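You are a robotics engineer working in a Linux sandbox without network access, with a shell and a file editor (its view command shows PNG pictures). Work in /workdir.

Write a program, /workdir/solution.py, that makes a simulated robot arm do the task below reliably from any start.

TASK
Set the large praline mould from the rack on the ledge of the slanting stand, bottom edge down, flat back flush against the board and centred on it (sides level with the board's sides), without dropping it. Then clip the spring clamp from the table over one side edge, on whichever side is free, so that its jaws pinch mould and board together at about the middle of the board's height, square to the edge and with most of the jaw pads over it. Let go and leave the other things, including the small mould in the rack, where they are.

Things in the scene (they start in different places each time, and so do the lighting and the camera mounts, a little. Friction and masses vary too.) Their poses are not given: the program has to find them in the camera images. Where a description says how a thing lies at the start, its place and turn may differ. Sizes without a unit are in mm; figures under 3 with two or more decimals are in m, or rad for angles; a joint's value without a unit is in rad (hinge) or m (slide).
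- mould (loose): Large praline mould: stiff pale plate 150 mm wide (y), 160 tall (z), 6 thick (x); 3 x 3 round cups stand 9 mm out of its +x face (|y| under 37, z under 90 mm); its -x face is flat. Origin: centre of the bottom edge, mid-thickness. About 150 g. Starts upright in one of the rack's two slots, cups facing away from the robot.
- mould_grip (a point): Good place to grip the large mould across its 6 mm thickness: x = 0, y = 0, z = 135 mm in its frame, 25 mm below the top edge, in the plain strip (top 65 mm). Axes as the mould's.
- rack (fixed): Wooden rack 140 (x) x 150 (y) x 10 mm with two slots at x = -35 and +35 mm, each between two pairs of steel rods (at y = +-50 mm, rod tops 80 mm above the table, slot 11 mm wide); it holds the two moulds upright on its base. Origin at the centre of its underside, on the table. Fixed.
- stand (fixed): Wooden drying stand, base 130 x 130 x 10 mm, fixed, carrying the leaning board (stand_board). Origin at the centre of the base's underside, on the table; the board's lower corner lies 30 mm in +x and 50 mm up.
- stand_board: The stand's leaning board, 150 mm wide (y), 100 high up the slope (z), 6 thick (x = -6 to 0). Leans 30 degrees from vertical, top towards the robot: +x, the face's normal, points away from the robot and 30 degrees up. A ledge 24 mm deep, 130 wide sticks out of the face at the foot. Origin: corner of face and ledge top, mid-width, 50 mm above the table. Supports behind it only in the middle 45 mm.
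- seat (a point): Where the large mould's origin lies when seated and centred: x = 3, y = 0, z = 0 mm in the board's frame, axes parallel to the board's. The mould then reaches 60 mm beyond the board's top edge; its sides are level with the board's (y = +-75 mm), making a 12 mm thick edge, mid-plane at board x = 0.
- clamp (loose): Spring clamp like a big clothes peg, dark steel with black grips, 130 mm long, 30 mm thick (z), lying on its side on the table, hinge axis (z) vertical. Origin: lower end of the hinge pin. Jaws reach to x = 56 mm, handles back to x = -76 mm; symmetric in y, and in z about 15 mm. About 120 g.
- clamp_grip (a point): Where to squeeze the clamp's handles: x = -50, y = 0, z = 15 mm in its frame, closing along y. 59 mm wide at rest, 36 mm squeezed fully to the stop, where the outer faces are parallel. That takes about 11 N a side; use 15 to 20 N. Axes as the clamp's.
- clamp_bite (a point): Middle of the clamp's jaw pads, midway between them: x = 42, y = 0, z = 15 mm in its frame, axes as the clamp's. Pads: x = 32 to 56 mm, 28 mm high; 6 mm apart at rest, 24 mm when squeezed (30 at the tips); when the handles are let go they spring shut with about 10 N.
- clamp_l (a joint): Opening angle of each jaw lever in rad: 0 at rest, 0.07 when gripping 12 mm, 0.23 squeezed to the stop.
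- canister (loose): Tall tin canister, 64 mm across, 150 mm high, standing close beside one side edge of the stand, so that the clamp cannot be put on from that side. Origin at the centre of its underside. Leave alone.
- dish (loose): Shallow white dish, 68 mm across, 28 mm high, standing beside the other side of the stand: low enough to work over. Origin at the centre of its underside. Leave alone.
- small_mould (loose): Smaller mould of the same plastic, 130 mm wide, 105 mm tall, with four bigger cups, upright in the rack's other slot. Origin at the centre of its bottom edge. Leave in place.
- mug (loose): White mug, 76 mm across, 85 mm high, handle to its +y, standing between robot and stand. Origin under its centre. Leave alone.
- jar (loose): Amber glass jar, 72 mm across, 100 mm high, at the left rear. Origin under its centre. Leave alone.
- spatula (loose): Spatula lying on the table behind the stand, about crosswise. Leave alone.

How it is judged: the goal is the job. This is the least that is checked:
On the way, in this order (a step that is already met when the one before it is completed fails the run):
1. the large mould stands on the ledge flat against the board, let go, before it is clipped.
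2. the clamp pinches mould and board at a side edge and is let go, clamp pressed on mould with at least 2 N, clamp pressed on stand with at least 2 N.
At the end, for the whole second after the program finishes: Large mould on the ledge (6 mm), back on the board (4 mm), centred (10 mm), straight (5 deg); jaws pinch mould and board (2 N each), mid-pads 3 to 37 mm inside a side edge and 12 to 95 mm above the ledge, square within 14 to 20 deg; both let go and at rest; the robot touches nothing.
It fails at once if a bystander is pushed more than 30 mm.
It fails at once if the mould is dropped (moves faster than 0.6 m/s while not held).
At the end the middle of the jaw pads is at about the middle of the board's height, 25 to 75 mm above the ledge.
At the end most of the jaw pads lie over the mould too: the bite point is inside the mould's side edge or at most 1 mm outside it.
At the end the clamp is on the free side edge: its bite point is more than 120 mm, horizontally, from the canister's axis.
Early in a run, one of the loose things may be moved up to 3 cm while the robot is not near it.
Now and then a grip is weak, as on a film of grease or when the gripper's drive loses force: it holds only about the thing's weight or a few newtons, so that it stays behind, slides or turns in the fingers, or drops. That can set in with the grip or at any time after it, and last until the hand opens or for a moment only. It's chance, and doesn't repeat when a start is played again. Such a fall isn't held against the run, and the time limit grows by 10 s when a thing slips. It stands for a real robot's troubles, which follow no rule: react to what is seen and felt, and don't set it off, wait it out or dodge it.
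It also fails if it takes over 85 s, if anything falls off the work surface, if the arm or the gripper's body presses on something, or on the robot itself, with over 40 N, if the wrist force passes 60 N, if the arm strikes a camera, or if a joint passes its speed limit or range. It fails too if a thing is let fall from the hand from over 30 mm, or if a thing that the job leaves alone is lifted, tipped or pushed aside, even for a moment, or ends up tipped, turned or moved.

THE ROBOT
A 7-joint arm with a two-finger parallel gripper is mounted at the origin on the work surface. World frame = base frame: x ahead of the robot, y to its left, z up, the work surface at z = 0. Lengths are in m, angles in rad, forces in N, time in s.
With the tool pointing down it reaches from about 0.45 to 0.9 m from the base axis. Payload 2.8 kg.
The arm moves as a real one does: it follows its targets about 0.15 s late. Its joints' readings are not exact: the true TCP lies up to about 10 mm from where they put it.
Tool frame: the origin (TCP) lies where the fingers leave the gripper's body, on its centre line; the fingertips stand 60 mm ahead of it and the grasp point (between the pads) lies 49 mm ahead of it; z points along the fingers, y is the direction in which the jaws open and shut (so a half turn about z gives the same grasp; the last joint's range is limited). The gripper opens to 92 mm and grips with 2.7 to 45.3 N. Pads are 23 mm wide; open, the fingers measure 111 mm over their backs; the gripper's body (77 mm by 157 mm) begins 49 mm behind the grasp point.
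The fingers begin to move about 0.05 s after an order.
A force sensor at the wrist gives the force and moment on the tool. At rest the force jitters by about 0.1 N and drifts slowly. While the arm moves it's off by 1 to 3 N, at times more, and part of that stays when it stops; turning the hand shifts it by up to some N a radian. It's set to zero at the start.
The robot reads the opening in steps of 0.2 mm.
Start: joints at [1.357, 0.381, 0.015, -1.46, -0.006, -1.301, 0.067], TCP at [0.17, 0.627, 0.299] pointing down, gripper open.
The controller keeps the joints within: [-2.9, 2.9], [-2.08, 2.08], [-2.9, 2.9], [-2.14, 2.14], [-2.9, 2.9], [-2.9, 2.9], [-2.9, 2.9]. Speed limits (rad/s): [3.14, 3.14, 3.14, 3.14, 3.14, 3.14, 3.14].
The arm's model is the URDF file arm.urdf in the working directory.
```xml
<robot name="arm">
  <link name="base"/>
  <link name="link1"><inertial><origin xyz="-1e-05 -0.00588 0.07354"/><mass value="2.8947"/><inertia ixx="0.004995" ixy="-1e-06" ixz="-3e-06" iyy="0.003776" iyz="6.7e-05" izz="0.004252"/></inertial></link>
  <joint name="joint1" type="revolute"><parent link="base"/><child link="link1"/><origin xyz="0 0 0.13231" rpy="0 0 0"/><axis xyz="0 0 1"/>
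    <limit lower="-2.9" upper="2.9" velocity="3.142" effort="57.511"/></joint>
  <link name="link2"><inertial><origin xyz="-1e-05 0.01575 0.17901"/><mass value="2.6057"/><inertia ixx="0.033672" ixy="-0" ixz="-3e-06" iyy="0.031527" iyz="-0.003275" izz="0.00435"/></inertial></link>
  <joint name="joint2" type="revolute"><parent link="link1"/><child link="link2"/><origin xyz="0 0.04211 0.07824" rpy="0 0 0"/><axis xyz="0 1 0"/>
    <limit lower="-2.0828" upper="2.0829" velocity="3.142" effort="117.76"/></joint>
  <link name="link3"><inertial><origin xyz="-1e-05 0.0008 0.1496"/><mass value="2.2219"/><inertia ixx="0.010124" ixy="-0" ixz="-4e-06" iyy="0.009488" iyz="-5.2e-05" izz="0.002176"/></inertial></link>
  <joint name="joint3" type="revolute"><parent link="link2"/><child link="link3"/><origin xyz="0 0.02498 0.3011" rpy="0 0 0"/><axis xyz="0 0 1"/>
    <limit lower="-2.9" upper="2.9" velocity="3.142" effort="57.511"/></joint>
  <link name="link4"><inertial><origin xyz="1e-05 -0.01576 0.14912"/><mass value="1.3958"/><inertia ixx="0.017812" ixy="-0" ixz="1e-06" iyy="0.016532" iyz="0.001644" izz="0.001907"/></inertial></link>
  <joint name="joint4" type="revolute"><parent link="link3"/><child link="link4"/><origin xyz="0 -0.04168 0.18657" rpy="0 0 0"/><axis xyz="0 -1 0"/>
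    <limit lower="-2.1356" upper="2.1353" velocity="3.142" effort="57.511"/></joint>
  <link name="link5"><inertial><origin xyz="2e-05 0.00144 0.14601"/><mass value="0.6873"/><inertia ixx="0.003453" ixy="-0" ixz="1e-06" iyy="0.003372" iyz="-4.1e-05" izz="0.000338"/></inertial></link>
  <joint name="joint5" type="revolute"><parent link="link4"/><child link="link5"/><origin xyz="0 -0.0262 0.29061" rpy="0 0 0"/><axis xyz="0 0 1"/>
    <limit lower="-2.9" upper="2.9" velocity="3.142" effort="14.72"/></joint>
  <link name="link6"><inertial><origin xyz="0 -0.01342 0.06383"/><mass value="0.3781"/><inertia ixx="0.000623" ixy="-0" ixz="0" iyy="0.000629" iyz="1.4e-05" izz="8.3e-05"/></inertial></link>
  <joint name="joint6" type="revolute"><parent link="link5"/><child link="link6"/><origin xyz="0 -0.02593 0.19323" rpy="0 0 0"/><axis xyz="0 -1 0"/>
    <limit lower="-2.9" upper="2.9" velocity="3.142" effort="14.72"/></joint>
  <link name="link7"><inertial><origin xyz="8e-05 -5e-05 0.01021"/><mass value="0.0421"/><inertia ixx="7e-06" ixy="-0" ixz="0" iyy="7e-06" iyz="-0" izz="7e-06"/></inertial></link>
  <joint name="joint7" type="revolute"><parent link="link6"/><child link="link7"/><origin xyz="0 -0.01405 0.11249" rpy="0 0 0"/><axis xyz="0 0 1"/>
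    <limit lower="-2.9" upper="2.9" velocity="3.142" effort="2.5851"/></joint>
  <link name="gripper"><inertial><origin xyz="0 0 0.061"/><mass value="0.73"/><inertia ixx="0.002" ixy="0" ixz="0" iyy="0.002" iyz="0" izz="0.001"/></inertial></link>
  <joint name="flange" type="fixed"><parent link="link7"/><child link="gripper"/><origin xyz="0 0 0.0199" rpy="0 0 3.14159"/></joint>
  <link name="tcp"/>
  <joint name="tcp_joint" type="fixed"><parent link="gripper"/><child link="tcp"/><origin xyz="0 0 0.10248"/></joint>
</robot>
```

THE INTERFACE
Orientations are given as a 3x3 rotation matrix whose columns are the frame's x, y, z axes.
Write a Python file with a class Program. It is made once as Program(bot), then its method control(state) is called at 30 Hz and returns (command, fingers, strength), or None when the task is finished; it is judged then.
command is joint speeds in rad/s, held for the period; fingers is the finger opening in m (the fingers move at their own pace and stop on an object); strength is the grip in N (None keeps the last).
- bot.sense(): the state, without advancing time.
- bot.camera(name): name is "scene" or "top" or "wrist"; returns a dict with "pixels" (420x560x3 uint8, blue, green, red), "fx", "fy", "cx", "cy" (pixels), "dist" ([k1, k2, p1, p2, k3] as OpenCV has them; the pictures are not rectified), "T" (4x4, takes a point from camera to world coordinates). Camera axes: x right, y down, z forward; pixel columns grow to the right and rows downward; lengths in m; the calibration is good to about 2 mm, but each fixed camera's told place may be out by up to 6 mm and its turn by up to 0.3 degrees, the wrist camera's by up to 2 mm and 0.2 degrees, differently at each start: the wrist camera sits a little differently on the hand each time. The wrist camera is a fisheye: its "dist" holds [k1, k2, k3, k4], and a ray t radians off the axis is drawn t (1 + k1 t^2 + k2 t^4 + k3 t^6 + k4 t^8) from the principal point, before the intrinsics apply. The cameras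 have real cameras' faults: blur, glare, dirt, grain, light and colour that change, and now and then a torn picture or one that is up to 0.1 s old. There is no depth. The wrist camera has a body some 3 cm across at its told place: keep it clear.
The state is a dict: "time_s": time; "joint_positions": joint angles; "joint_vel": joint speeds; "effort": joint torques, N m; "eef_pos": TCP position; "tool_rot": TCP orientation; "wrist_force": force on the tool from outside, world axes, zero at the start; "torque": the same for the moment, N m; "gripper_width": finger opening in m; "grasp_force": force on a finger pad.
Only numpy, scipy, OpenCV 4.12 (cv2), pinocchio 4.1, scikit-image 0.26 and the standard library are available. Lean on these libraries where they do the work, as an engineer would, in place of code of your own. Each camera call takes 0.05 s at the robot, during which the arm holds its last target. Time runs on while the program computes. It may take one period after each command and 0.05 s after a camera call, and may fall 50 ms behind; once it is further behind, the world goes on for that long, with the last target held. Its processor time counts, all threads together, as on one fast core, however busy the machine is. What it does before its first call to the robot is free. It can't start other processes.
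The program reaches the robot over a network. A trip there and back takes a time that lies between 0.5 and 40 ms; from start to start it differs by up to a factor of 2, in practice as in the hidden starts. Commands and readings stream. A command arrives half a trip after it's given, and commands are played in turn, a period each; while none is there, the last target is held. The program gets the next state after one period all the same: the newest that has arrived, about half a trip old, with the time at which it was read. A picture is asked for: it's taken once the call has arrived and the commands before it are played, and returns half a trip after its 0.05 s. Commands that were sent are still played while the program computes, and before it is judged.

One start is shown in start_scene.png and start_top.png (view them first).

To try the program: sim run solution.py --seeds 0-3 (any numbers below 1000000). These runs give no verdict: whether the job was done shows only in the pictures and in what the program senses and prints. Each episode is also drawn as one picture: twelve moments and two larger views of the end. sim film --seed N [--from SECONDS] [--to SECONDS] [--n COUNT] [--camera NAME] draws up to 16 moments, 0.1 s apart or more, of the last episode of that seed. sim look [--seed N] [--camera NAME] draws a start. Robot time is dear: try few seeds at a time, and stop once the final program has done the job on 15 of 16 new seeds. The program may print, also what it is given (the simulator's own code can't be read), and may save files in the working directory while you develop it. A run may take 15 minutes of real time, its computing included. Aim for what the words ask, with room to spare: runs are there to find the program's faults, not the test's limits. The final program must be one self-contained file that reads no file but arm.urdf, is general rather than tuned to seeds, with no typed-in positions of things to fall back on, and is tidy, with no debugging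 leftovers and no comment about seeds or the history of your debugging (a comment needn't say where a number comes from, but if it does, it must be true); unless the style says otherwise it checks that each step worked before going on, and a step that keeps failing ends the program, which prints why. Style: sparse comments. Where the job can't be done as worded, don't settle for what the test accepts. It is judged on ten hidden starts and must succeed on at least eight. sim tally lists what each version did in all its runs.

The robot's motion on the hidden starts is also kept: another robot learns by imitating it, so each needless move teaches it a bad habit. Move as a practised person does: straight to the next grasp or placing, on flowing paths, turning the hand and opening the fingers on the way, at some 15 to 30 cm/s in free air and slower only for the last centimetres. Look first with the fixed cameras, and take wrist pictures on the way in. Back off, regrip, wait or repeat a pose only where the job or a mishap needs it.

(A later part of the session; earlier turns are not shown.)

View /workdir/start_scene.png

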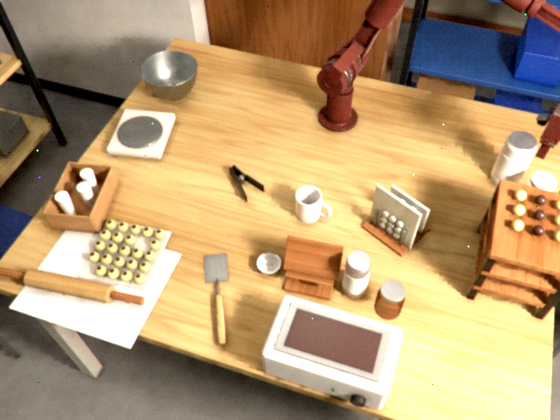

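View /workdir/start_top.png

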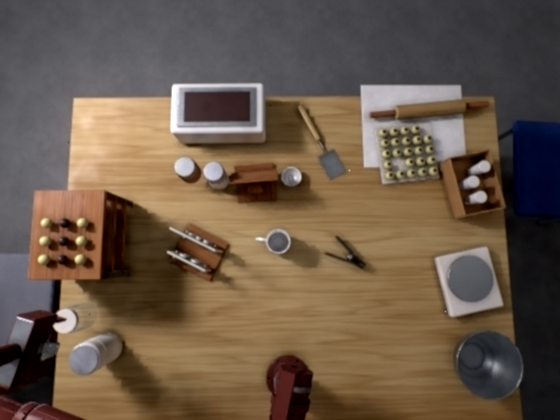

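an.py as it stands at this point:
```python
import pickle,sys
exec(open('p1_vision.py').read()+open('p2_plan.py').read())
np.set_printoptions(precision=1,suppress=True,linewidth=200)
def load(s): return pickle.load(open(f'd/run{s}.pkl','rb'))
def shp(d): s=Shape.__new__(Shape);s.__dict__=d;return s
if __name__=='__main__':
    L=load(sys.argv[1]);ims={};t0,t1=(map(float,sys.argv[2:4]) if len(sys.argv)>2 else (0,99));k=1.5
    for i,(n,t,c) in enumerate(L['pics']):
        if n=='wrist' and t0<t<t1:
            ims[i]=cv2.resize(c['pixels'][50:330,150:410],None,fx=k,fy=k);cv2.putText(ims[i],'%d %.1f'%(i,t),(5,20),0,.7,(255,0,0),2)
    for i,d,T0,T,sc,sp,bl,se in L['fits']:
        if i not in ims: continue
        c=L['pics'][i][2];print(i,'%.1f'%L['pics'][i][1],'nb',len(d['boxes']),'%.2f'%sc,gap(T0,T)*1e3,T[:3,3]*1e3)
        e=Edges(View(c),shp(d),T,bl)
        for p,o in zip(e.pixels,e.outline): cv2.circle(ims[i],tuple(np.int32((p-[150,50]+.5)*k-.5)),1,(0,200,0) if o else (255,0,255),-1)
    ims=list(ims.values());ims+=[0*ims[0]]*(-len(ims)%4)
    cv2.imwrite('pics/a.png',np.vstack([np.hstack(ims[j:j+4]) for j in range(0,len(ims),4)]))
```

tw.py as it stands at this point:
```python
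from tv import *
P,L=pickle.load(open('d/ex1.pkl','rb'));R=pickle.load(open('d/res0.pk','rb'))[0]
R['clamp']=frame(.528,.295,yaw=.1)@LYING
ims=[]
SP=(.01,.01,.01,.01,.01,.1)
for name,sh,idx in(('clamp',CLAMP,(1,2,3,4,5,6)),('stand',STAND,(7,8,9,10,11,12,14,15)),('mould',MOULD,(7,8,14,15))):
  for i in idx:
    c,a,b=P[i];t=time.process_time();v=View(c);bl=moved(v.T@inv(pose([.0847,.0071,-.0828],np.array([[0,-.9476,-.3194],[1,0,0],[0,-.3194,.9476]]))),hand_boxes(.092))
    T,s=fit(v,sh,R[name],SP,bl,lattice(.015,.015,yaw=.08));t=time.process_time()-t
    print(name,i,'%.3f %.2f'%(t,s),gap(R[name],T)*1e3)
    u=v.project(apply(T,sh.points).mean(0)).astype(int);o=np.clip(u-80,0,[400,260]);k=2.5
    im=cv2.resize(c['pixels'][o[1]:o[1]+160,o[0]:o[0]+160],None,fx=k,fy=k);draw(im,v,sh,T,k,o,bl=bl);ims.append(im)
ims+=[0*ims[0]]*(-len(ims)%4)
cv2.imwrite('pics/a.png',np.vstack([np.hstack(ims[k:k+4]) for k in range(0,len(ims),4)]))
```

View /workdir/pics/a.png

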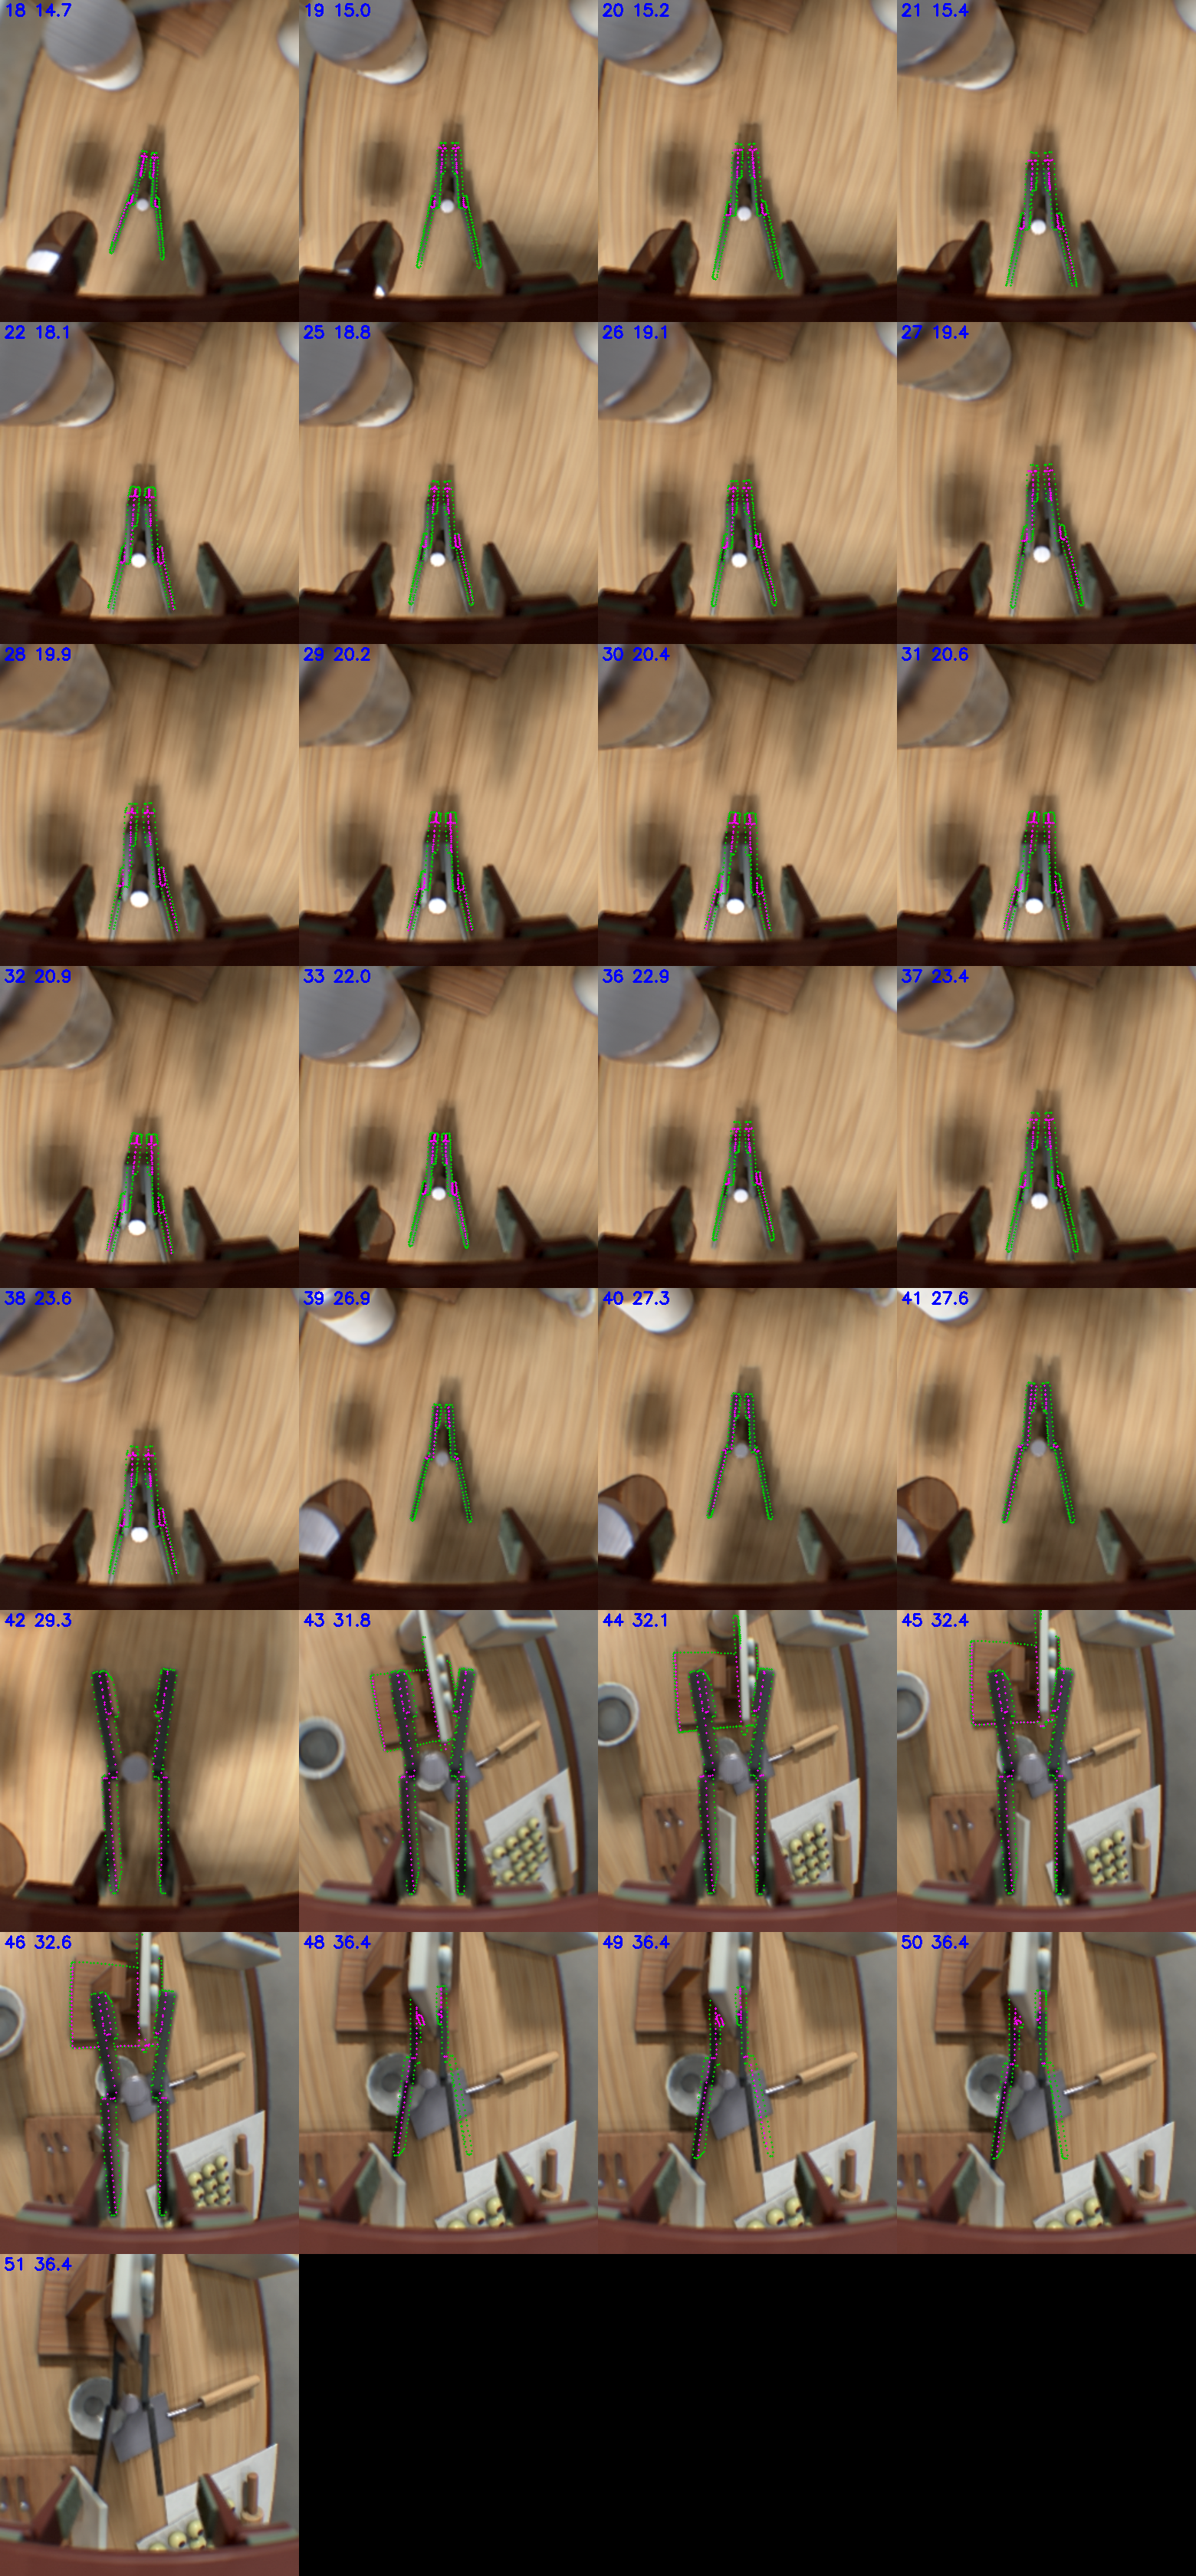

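```bash
cd /workdir; export OMP_NUM_THREADS=1; cat > rp.py <<'E'
from an import *
seeds=[1,2,3,4,5,6,7,8,9,10,11,12,13,14,15,16]
for s in seeds:
    L=load(s);F=L['fits']
    tb=[f for f in F if len(f[1]['boxes'])==7 and f[5][0]==0.01 and f[5][1]==0.01]
    print(s,'table z',np.array([f[3][2,3] for f in tb])*1e3,np.array([f[4] for f in tb])*100)
    st=[f for f in F if len(f[1]['boxes'])==4]
    print('    stand yaw',np.array([heading(f[3])-heading(st[2][3]) for f in st])*1e3,'z',np.array([f[3][2,3] for f in st])*1e3,np.array([f[4] for f in st])*100)
    for f in F:
        if len(f[1]['boxes'])==7 and f[5][1]==0.003: print('    board %.2f'%f[4],gap(f[2],f[3])*1e3)
E
python3 rp.py
```

View /workdir/pics/film_77_6.png

```text
1 table z [18.8 18.7 18.8 -1.6  8.1 10.7 13.8 14.1 16.2 12.5 12.4 15.5 15.7 16.  15.2 15.  15.3] [61.2 60.3 59.2 22.3 36.2 39.1 39.2 39.3 36.9 36.3 35.  36.8 43.7 45.3 45.4 40.8 46.8]
    stand yaw [ -5.9   7.5   0.   -8.9  -5.3  -3.2 -33.9  -2.2   1.9] z [ 7.9  7.9  8.   0.8 -1.5 -1.8 -5.1  0.4  1.8] [70.2 61.9 60.1 39.3 59.  53.  50.2 55.8 58.4]
    board 0.22 [ 18.6  -2.1  24.6   3.1   4.7 -27.7]
    board 0.21 [  25.2    1.8   15.8    1.3 -138.4   -5.3]
    board 0.19 [23.3  1.4 16.3  1.2  8.  15.3]
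    board 0.60 [ -3.2   0.6   2.3  -6.7 -22.   -7.5]
2 table z [14.7 14.6 13.9 13.8] [47.5 37.7 39.2 41.8]
    stand yaw [  9.5 -10.4   0.   -2.8 -12.4   0.7] z [ 0.8  3.9 -3.2  4.3  5.2  4. ] [41.9 45.6 51.1 34.6 40.9 39.1]
    board 0.45 [ -1.9   2.8   2.1 -11.3 -42.1  -8.4]
3 table z [14.7 16.4 17.3] [44.3 44.4 49. ]
    stand yaw [16.7 -0.1  0.   5.9  6.6 -0.3] z [-0.6  4.1  3.3  2.7  3.   3.6] [58.6 66.6 71.  70.7 59.  62.3]
    board 0.67 [ -0.4  -0.3   6.4  10.9 -76.5 -11.8]
4 table z [22.  42.8 49.9 48.6 50.9 19.8 14.9 18.5 23.5 15.3 24.8 20.4 19.7 21.2 17.6 18.6 28.7 16.3 17.  15.8 15.8 17. ] [43.1 47.7 47.5 46.5 41.3 39.7 30.1 42.  38.4 37.8 39.  37.9 37.3 42.  40.6 41.4 38.5 53.1 53.8 52.   0.   8. ]
    stand yaw [ 34.1 -26.2   0.   -6.6  15.   56.2  55.3  57.1] z [7.2 3.  3.6 2.7 1.1 3.9 7.8 3.4] [52.9 49.1 50.7 47.1 45.7 45.2 42.8 40.8]
    board 0.28 [ 12.4   2.3  -3.6  -3.  155.5  16.1]
    board 0.28 [ 12.2   2.3  -1.6  -2.1 185.7  25.6]
    board 0.26 [10.5  2.2 -0.3 -2.4 85.9  1. ]
5 table z [ 9.  16.1 16.9] [46.1 51.2 54.1]
    stand yaw [ 5.7  4.4  0.  12.4 20.5 22.8] z [3.8 5.4 7.  2.  1.4 1. ] [64.  69.5 67.4 48.7 48.7 49.3]
    board 0.60 [  0.5  -0.1  -3.1   7.6  19.1 -12.6]
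6 table z [18.  17.7 18.2 18.8 18.8 19.3] [41.9 53.8 59.3 58.  52.9 51.6]
    stand yaw [ 3.6 -5.8  0.  -1.4  9.1  3.7  2.6 14.7 23.7 25.8] z [13.6 11.6 12.2 12.  14.4 14.6 12.9  1.6  4.  -0.2] [36.1 35.5 35.8 37.4 41.8 38.8 44.7 51.6 43.1 48.1]
    board 0.55 [ -3.7   1.2 -19.9  -7.2 168.6 -14.6]
7 table z [16.1 17.3 17.  79.4 80.5 81.6 79.4 79.5 80.5 94.3 96.1 96.2 94.5 94.7 95.2 96.2 97.4 98. ] [62.5 66.3 61.8 68.5 74.  73.1 77.3 79.3 75.6 71.4 69.5 69.  68.  67.9 68.  65.6 70.6 70.5]
    stand yaw [ 1.6  9.7  0.   6.7  8.3 30.1  5.6 17.5 29.8 42.8 27.6 30.6 32.  44.  41.7 -5.4 30.5 25.8  1.9 20.7 31.4  2.2 28.7 29.6] z [ 4.8  7.8  7.7  1.6  1.1  1.5 -0.7  0.9  1.3 -1.3 -0.3 -0.4  0.7  1.4  1.4  0.3  0.6 -0.1 -0.7  1.5  1.4 -1.2 -0.   0.4] [55.9 46.4 44.4 43.9 53.6 52.9 44.6 53.9 45.4 43.4 50.3 34.1 34.8 41.3 42.  46.9 47.6 49.9 45.5 51.3 47.2 50.9 50.1 45.9]
    board 0.68 [ -8.8   0.9 -20.4  -2.7 159.1 -16.4]
    board 0.63 [ -9.3   0.7 -20.9 -10.4 188.5 -16.6]
    board 0.72 [ -1.5   0.9  -3.1  -3.   26.3 -27.9]
    board 0.69 [ -1.4   0.7  -1.2  -0.6   6.5 -13.1]
    board 0.65 [ -1.9   0.6  -0.9  -8.   -3.5 -21.2]
    board 0.68 [ -7.5   1.1  -3.8  -5.9  40.  -16.1]
8 table z [11.2 15.9 17.2 17.5 17.7 18.4 17.9] [53.4 47.3 51.3 50.  51.5 50.7 51.2]
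    stand yaw [ -2.2  -1.4   0.   -8.9 -10.6  -7.6] z [5.1 8.  8.2 5.7 7.1 5.7] [58.9 62.4 58.5 55.2 44.7 43. ]
    board 0.62 [-2.2  0.1 -3.5  4.3 11.  -9.4]
9 table z [] []
    stand yaw [] z [] []
10 table z [15.2 15.9 15.5 23.2 11.8 13.6 13.6] [49.4 54.1 54.1  4.3 39.5 50.  49.5]
    stand yaw [-40.8 -20.6   0.  -14.6  -2.7  20.1  20.7 -14.7 -34. ] z [ 2.5  9.6 13.7  7.3 15.  15.7  2.3  2.8  4.6] [54.8 60.7 58.1 58.7 56.3 54.7 41.2 48.7 49.4]
    board 0.68 [ -1.9   0.1  -1.2   4.2 -12.4  -0.1]
11 table z [12.5 14.5 14.7] [48.  48.1 48. ]
    stand yaw [20.4 -5.2  0.  25.5 15.4 23.3] z [ 1.   2.4 -2.9  1.   0.7  1.4] [64.3 57.3 64.7 68.3 59.1 56.7]
    board 0.74 [ -1.7   1.2  -0.9   0.6 -26.5 -19.5]
12 table z [17.8 18.6 18.1] [48.1 57.3 42.4]
    stand yaw [  3.  -13.9   0.   16.8   8.   63.6] z [ 7.4  9.2 16.2  5.1  5.9  1.8] [45.9 47.4 50.5 46.7 39.4 39.3]
    board 0.62 [  1.5  -2.1  -2.2   7.6  15.1 -47.3]
13 table z [13.8 17.1 16.6] [47.2 56.  56.4]
    stand yaw [17.2 30.6  0.  18.9 16.4 28.4 24. ] z [ 9.6 10.5 15.4 13.8  7.6  6.6  6.4] [63.1 45.  48.3 55.5 50.4 42.3 46.2]
    board 0.64 [ 0.1 -0.  -0.4  3.8 -8.1 -8. ]
14 table z [15.7 18.  18.1] [56.  61.3 55.9]
    stand yaw [13.4  5.   0.   6.  16.5  9.9 22.8] z [2.4 6.8 4.6 3.  4.7 4.8 6.4] [53.8 54.4 50.  41.1 42.  48.4 46. ]
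    board 0.57 [ -4.5   1.3   4.8  -0.4 -35.4  -7.8]
15 table z [12.3 16.9 17.7] [48.9 52.7 50.4]
    stand yaw [ -9.3 -12.7   0.    4.2   2.3   0.2] z [10.3 14.9 13.1  3.5  5.8  5.2] [53.5 38.6 42.7 44.7 42.8 39.3]
    board 0.63 [ 0.6  0.4 -3.6  8.2 41.3 -7.6]
16 table z [16.4 17.4 17.7] [60.6 61.7 58.5]
    stand yaw [ 22.1   1.5   0.    4.5  -2.  -10.2] z [6.3 6.8 8.3 5.4 7.3 6.1] [54.4 52.  50.7 53.7 49.1 42.5]
    board 0.63 [  -1.1   -1.6   -5.3    4.8 -101.7   -6.6]
```

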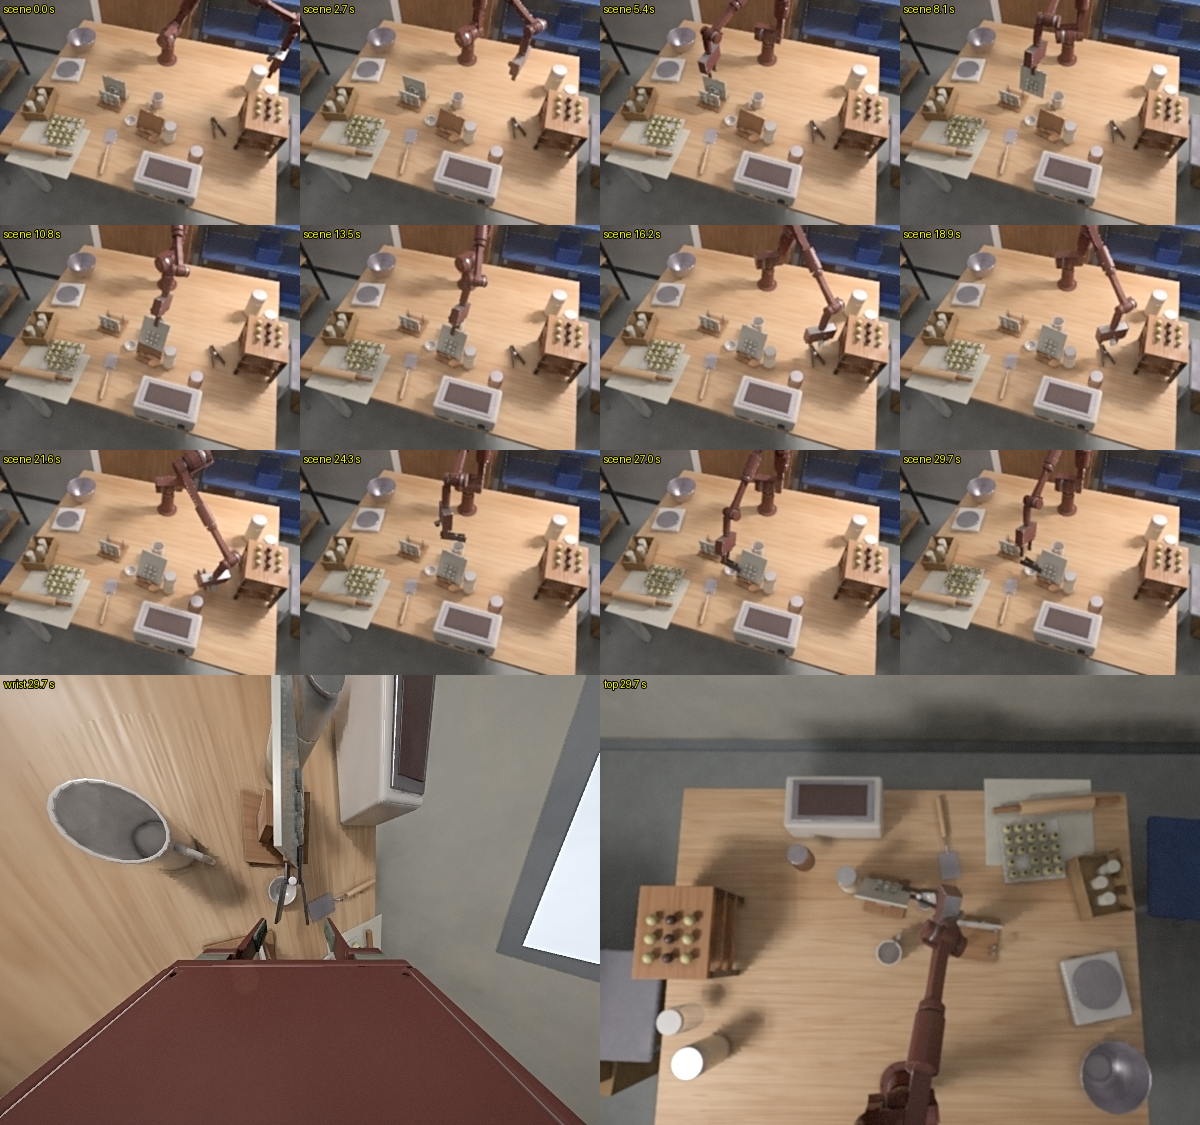

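```bash
cd /workdir; export OMP_NUM_THREADS=1; cat > rp2.py <<'E'
from an import *
R=pickle.load(open('d/res0.pk','rb'))
ims=[]
for s in [1,2,3,4,5,6,8,10,11,12,13,14,15,16]:
    L=load(s);F=L['fits'];V=lambda f:View(L['pics'][f[0]][2])
    tb=[f for f in F if len(f[1]['boxes'])==7 and f[5][0]==0.01 and f[5][1]==0.01][:4 if s in(2,4) else 3]
    T=tb[0][2];o=[]
    for f in tb:
        T,sc=fit(V(f),CLAMP,levelled(T,.016),(0.01,0.01,.003,.006,.006,.1),f[6],f[7]);o.append(np.r_[T[:3,3]*1e3,sc*100])
    print(s,'table',*o,'was',tb[-1][3][:3,3]*1e3)
    st=[f for f in F if len(f[1]['boxes'])==4];y0=heading(R[s]['stand'])
    print('   yaw-fixed',np.array([heading(f[3])-y0 for f in st])*1e3)
    cl=[f for f in st if len(f[6])>10];T=cl[0][2];o=[]
    spot=BOARD@frame(0,R[s]['side']*.057,.052)
    for f in cl:
        T,sc=fit(V(f),STAND,T,(0.01,0.01,.005,.006,.006,.012),f[6],lattice(.012,.012));o.append(np.r_[gap(f[3]@spot,T@spot)[:3]*1e3,(heading(T)-y0)*1e3,sc*100])
    print('   new',*o)
    f=[f for f in F if len(f[1]['boxes'])==7 and f[5][1]==0.003][-1]
    T0=T@inv(L['stand'])@f[2]
    B,sc=fit(V(f),SET_CLAMP,T0,(0.01,.004,.01,.01,.1,.04),f[6],lattice(x=.024,z=.036,pitch=.32,step=.004,turn=.08))
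    print('   board %.2f'%sc,gap(T0,B)*1e3,'was %.2f'%f[4])
    sc_=[c for n,t,c in L['pics'] if n=='scene'][-1];v=View(sc_)
    S,_=fit(View([c for n,t,c in L['pics'] if n=='scene'][0]),STAND,R[s]['stand'],ON_TABLE,(),lattice(.015,.015,yaw=.04))
    T1=S@inv(L['stand'])@f[2]
    B,sc=fit(v,SET_CLAMP,T1,(0.01,.001,.01,.01,.1,.02),moved(S@SEAT,MOULD.boxes),lattice(x=.024,z=.036,pitch=.32,step=.004,turn=.08))
    print('   scene %.2f'%sc,gap(T1,B)*1e3)
    c=np.int32(v.project(T1[:3,3]));im=cv2.resize(sc_['pixels'][c[1]-50:c[1]+40,c[0]-55:c[0]+55],None,fx=3.5,fy=3.5,interpolation=cv2.INTER_CUBIC)
    e=Edges(v,SET_CLAMP,B,moved(S@SEAT,MOULD.boxes))
    for p in e.pixels[e.outline]: cv2.circle(im,tuple(np.int32((p-c+[55,50]+.5)*3.5)),1,(0,200,0),-1)
    cv2.putText(im,str(s),(5,20),0,.7,(255,0,0),2);ims.append(im)
ims+=[0*ims[0]]*(-len(ims)%4)
cv2.imwrite('pics/a.png',np.vstack([np.hstack(ims[j:j+4]) for j in range(0,len(ims),4)]))
E
python3 rp2.py
```

View /workdir/pics/a.png

```text
1 table [504.1 198.5  17.5  61. ] [504.1 197.5  17.6  60.3] [504.4 197.4  18.   59. ] was [504.5 197.4  18.8]
   yaw-fixed [  8.8  22.1  14.7   5.8   9.4  11.4 -19.2  12.4  16.6]
   new [-0.3  0.1  0.3 11.6 39.6] [-0.   0.1  0.4 10.2 59. ] [ 0.1 -0.3 -0.4 10.7 55.4] [-1.5  0.4  0.7  2.7 50.2] [ 0.2 -0.8 -2.5  6.4 58.3] [ 0.2 -0.8 -2.6 12.9 59.2]
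   board 0.60 [ -4.    0.4   4.8  -7.4 -17.4  -5.5] was 0.60
   scene 0.70 [-3.4 -0.2  1.6  5.9 23.7  2.8]
2 table [387.1 243.5  15.6  47.5] [387.4 242.4  15.2  37.5] [387.5 242.8  14.5  39.1] [387.6 242.8  14.3  41.8] was [387.4 242.7  13.8]
   yaw-fixed [14.8 -5.   5.3  2.5 -7.1  6.1]
   new [-0.3  0.6 -1.2  4.8 35.6] [ 0.1  0.5 -0.9 -0.3 37.6] [-0.8 -0.5  0.5 -1.4 40.2]
   board 0.50 [  2.8   2.4  -3.   -6.9 -43.4   1.7] was 0.45
   scene 0.55 [ 2.1  0.1  0.3 -5.9 -8.6 -6.1]
3 table [507.  317.9  15.4  44.4] [509.3 315.9  16.3  45. ] [509.6 315.7  16.9  48.8] was [509.6 315.6  17.3]
   yaw-fixed [31.3 14.4 14.5 20.5 21.1 14.2]
   new [-0.1 -0.1 -0.1 17.7 70.4] [-0.   0.1  0.  19.8 60.9] [ 0.   0.1 -0.  16.2 61.9]
   board 0.67 [ -0.5  -0.3   6.6  11.1 -77.3 -14. ] was 0.67
   scene 0.66 [ -3.4   0.2  -2.4  -4.7  14.3 -15.6]
4 table [593.9 231.3  18.6  43.8] [595.1 225.1  22.6  38.5] [596.4 219.9  19.1  44.3] [596.3 219.4  17.7  37.8] was [595.3 217.   48.6]
   yaw-fixed [ 28.7 -31.5  -5.3 -11.9   9.7  50.9  50.   51.8]
   new [-1.  -0.3  0.7 -6.6 47.3] [-5.1 -3.8 -1.7 -4.6 44.9] [ -5.5 -10.3  -6.5  -3.5  39.2] [-3.8 -3.1  0.7  0.7 41.7]
   board 0.65 [ -1.   -1.7  -0.2  -0.  -63.5  -5.7] was 0.26
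   scene 0.65 [-13.1   0.1  -2.3  -3.    2.1 -15.5]
5 table [601.  237.2  12.5  44.6] [601.8 229.6  16.7  51.5] [602.2 229.   16.7  54.1] was [602.2 229.   16.9]
   yaw-fixed [13.4 12.1  7.7 20.2 28.2 30.6]
   new [-0.4  0.   0.2 13.8 48.4] [-0.2  0.   0.5 22.  48.7] [-0.  -0.3  0.6 26.  49.5]
   board 0.60 [ 0.8 -0.1 -3.7  7.5 14.7 -9.8] was 0.60
   scene 0.68 [ -3.7   0.1  -4.2  -1.2  23.4 -12.4]
6 table [450.3 389.6  17.   41.7] [451.6 389.5  16.5  55.2] [451.2 389.1  17.2  58.2] was [450.7 389.1  18.2]
   yaw-fixed [ 6.8 -2.6  3.2  1.8 12.3  6.9  5.8 17.9 26.9 29. ]
   new [-0.3 -0.2  0.6 11.1 49.6] [-0.8  1.9 -0.8 15.2 43.2] [-0.7  2.2  0.  15.4 50.8]
   board 0.56 [ -5.8   0.4 -18.3  -6.8 131.1  -8.1] was 0.55
   scene 0.57 [ -0.2   0.2 -11.7  -4.6  91.2 -15. ]
8 table [ 512.4 -235.7   15.1   52.8] [ 511.4 -231.7   16.4   49.2] [ 511.9 -232.1   17.    51.4] was [ 511.9 -232.1   17.2]
   yaw-fixed [31.1 31.9 33.3 24.4 22.7 25.7]
   new [ 0.1  0.1 -0.5 25.  59.3] [-0.  -0.  -0.3 24.3 45. ] [-0.  -0.1 -0.  25.6 42.8]
   board 0.62 [ -2.1  -0.   -3.4   4.2  11.2 -10.1] was 0.62
   scene 0.64 [-4.7  0.2 -6.2 -4.7 58.  -7.8]
10 table [ 414.3 -471.4   15.6   49.4] [ 416.1 -469.    16.    54.1] [ 415.8 -469.    15.6   54.1] was [ 415.8 -469.1   15.5]
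   yaw-fixed [-17.1   3.2  23.8   9.2  21.1  43.8  44.4   9.1 -10.2]
   new [-0.1  0.  -0.5 44.2 41.2] [ 0.9  0.  -0.6 28.1 46.3] [ 1.9 -3.9 -2.4 23.4 38.3]
   board 0.68 [  2.6   1.7   4.7   5.  -24.3 -30. ] was 0.68
   scene 0.63 [ -2.9   0.1   6.   -3.1  -2.7 -10.8]
11 table [ 429.  -160.6   14.3   47.7] [ 429.7 -160.4   15.3   47.9] [ 429.7 -161.1   15.3   47.9] was [ 429.7 -161.1   14.7]
   yaw-fixed [16.2 -9.5 -4.3 21.2 11.1 19. ]
   new [-0.6  0.2  0.3  9.5 69.5] [-0.   0.1  0.2  9.8 59.5] [-0.4  1.5  0.2 10.2 56. ]
   board 0.71 [ -3.1   0.8   0.7   0.8 -45.8 -12.9] was 0.74
   scene 0.63 [ -3.3   0.1  -2.6  -4.4 -23.7  -9.1]
12 table [452.5 401.4  17.   48.2] [454.8 399.4  17.7  57.1] [455.2 399.5  17.5  44.5] was [454.6 400.1  18.1]
   yaw-fixed [-28.4 -45.3 -31.4 -14.7 -23.4  32.1]
   new [ -0.5  -0.   -0.1 -24.4  46.1] [ -0.1   0.   -0.2 -24.9  40. ] [  0.9  -0.3   5.1 -21.4  42.2]
   board 0.60 [  2.1  -1.2  -6.8   7.1 -14.1  -3. ] was 0.62
   scene 0.64 [  6.5   0.2  -2.   -4.3  30.1 -19.9]
13 table [454.4 168.2  15.   47. ] [456.4 168.7  16.9  56. ] [457.5 169.3  16.4  56.5] was [457.5 169.3  16.6]
   yaw-fixed [13.8 27.2 -3.4 15.4 12.9 25.  20.5]
   new [ 0.1  0.4 -1.3 15.2 49.9] [-0.1  0.1 -0.5 20.1 43. ] [ 0.   0.1 -0.4 20.2 46.3]
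   board 0.65 [ 0.  -0.  -0.2  4.  -6.8 -8.2] was 0.64
   scene 0.64 [ -5.4   0.2   0.5  -2.8  -3.9 -21.8]
14 table [ 614.9 -300.3   15.9   55.9] [ 615.9 -298.3   17.4   61.2] [ 615.9 -298.6   17.4   56.1] was [ 615.9 -298.6   18.1]
   yaw-fixed [16.8  8.4  3.4  9.4 19.9 13.3 26.2]
   new [ 0.1 -0.2 -0.7  4.6 41. ] [ 0.1 -0.1 -2.1 10.8 42.9] [ 0.1 -8.8 -1.  11.3 45.8] [ 0.1  0.2 -0.8 20.9 45.1]
   board 0.60 [ -3.3   1.2   1.9  -0.8 -50.5  -9.6] was 0.57
   scene 0.60 [-7.4 -0.2  2.6  4.1 29.3  3.6]
15 table [ 418.9 -294.6   15.1   48.8] [ 420.5 -292.2   16.9   53.1] [ 420.8 -292.2   17.2   50.1] was [ 420.8 -292.3   17.7]
   yaw-fixed [ 1.7 -1.8 10.9 15.1 13.2 11.1]
   new [-0.   0.1 -0.6 14.2 44.6] [-0.   0.2 -1.1 14.6 43.1] [-0.   0.1 -0.7 12.1 39.8]
   board 0.63 [ 0.5  0.4 -2.9  8.1 40.9 -8.9] was 0.63
   scene 0.68 [ -4.6   0.2  -2.   -3.8  44.  -18.7]
16 table [454.9 311.1  16.3  60.2] [455.1 311.1  16.9  62.2] [455.4 310.8  17.1  58.1] was [455.5 310.9  17.7]
   yaw-fixed [41.3 20.8 19.3 23.8 17.2  9.1]
   new [-0.2  0.  -0.4 21.3 53.5] [ 0.2  0.2 -0.4 19.6 48.9] [ 0.4  0.1 -0.1 15.4 40.9]
   board 0.68 [-4.6 -1.1 -8.2 -7.2 42.1 -0.3] was 0.63
   scene 0.57 [-12.2   0.1  -4.1  -5.2  20.7 -13.5]
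```

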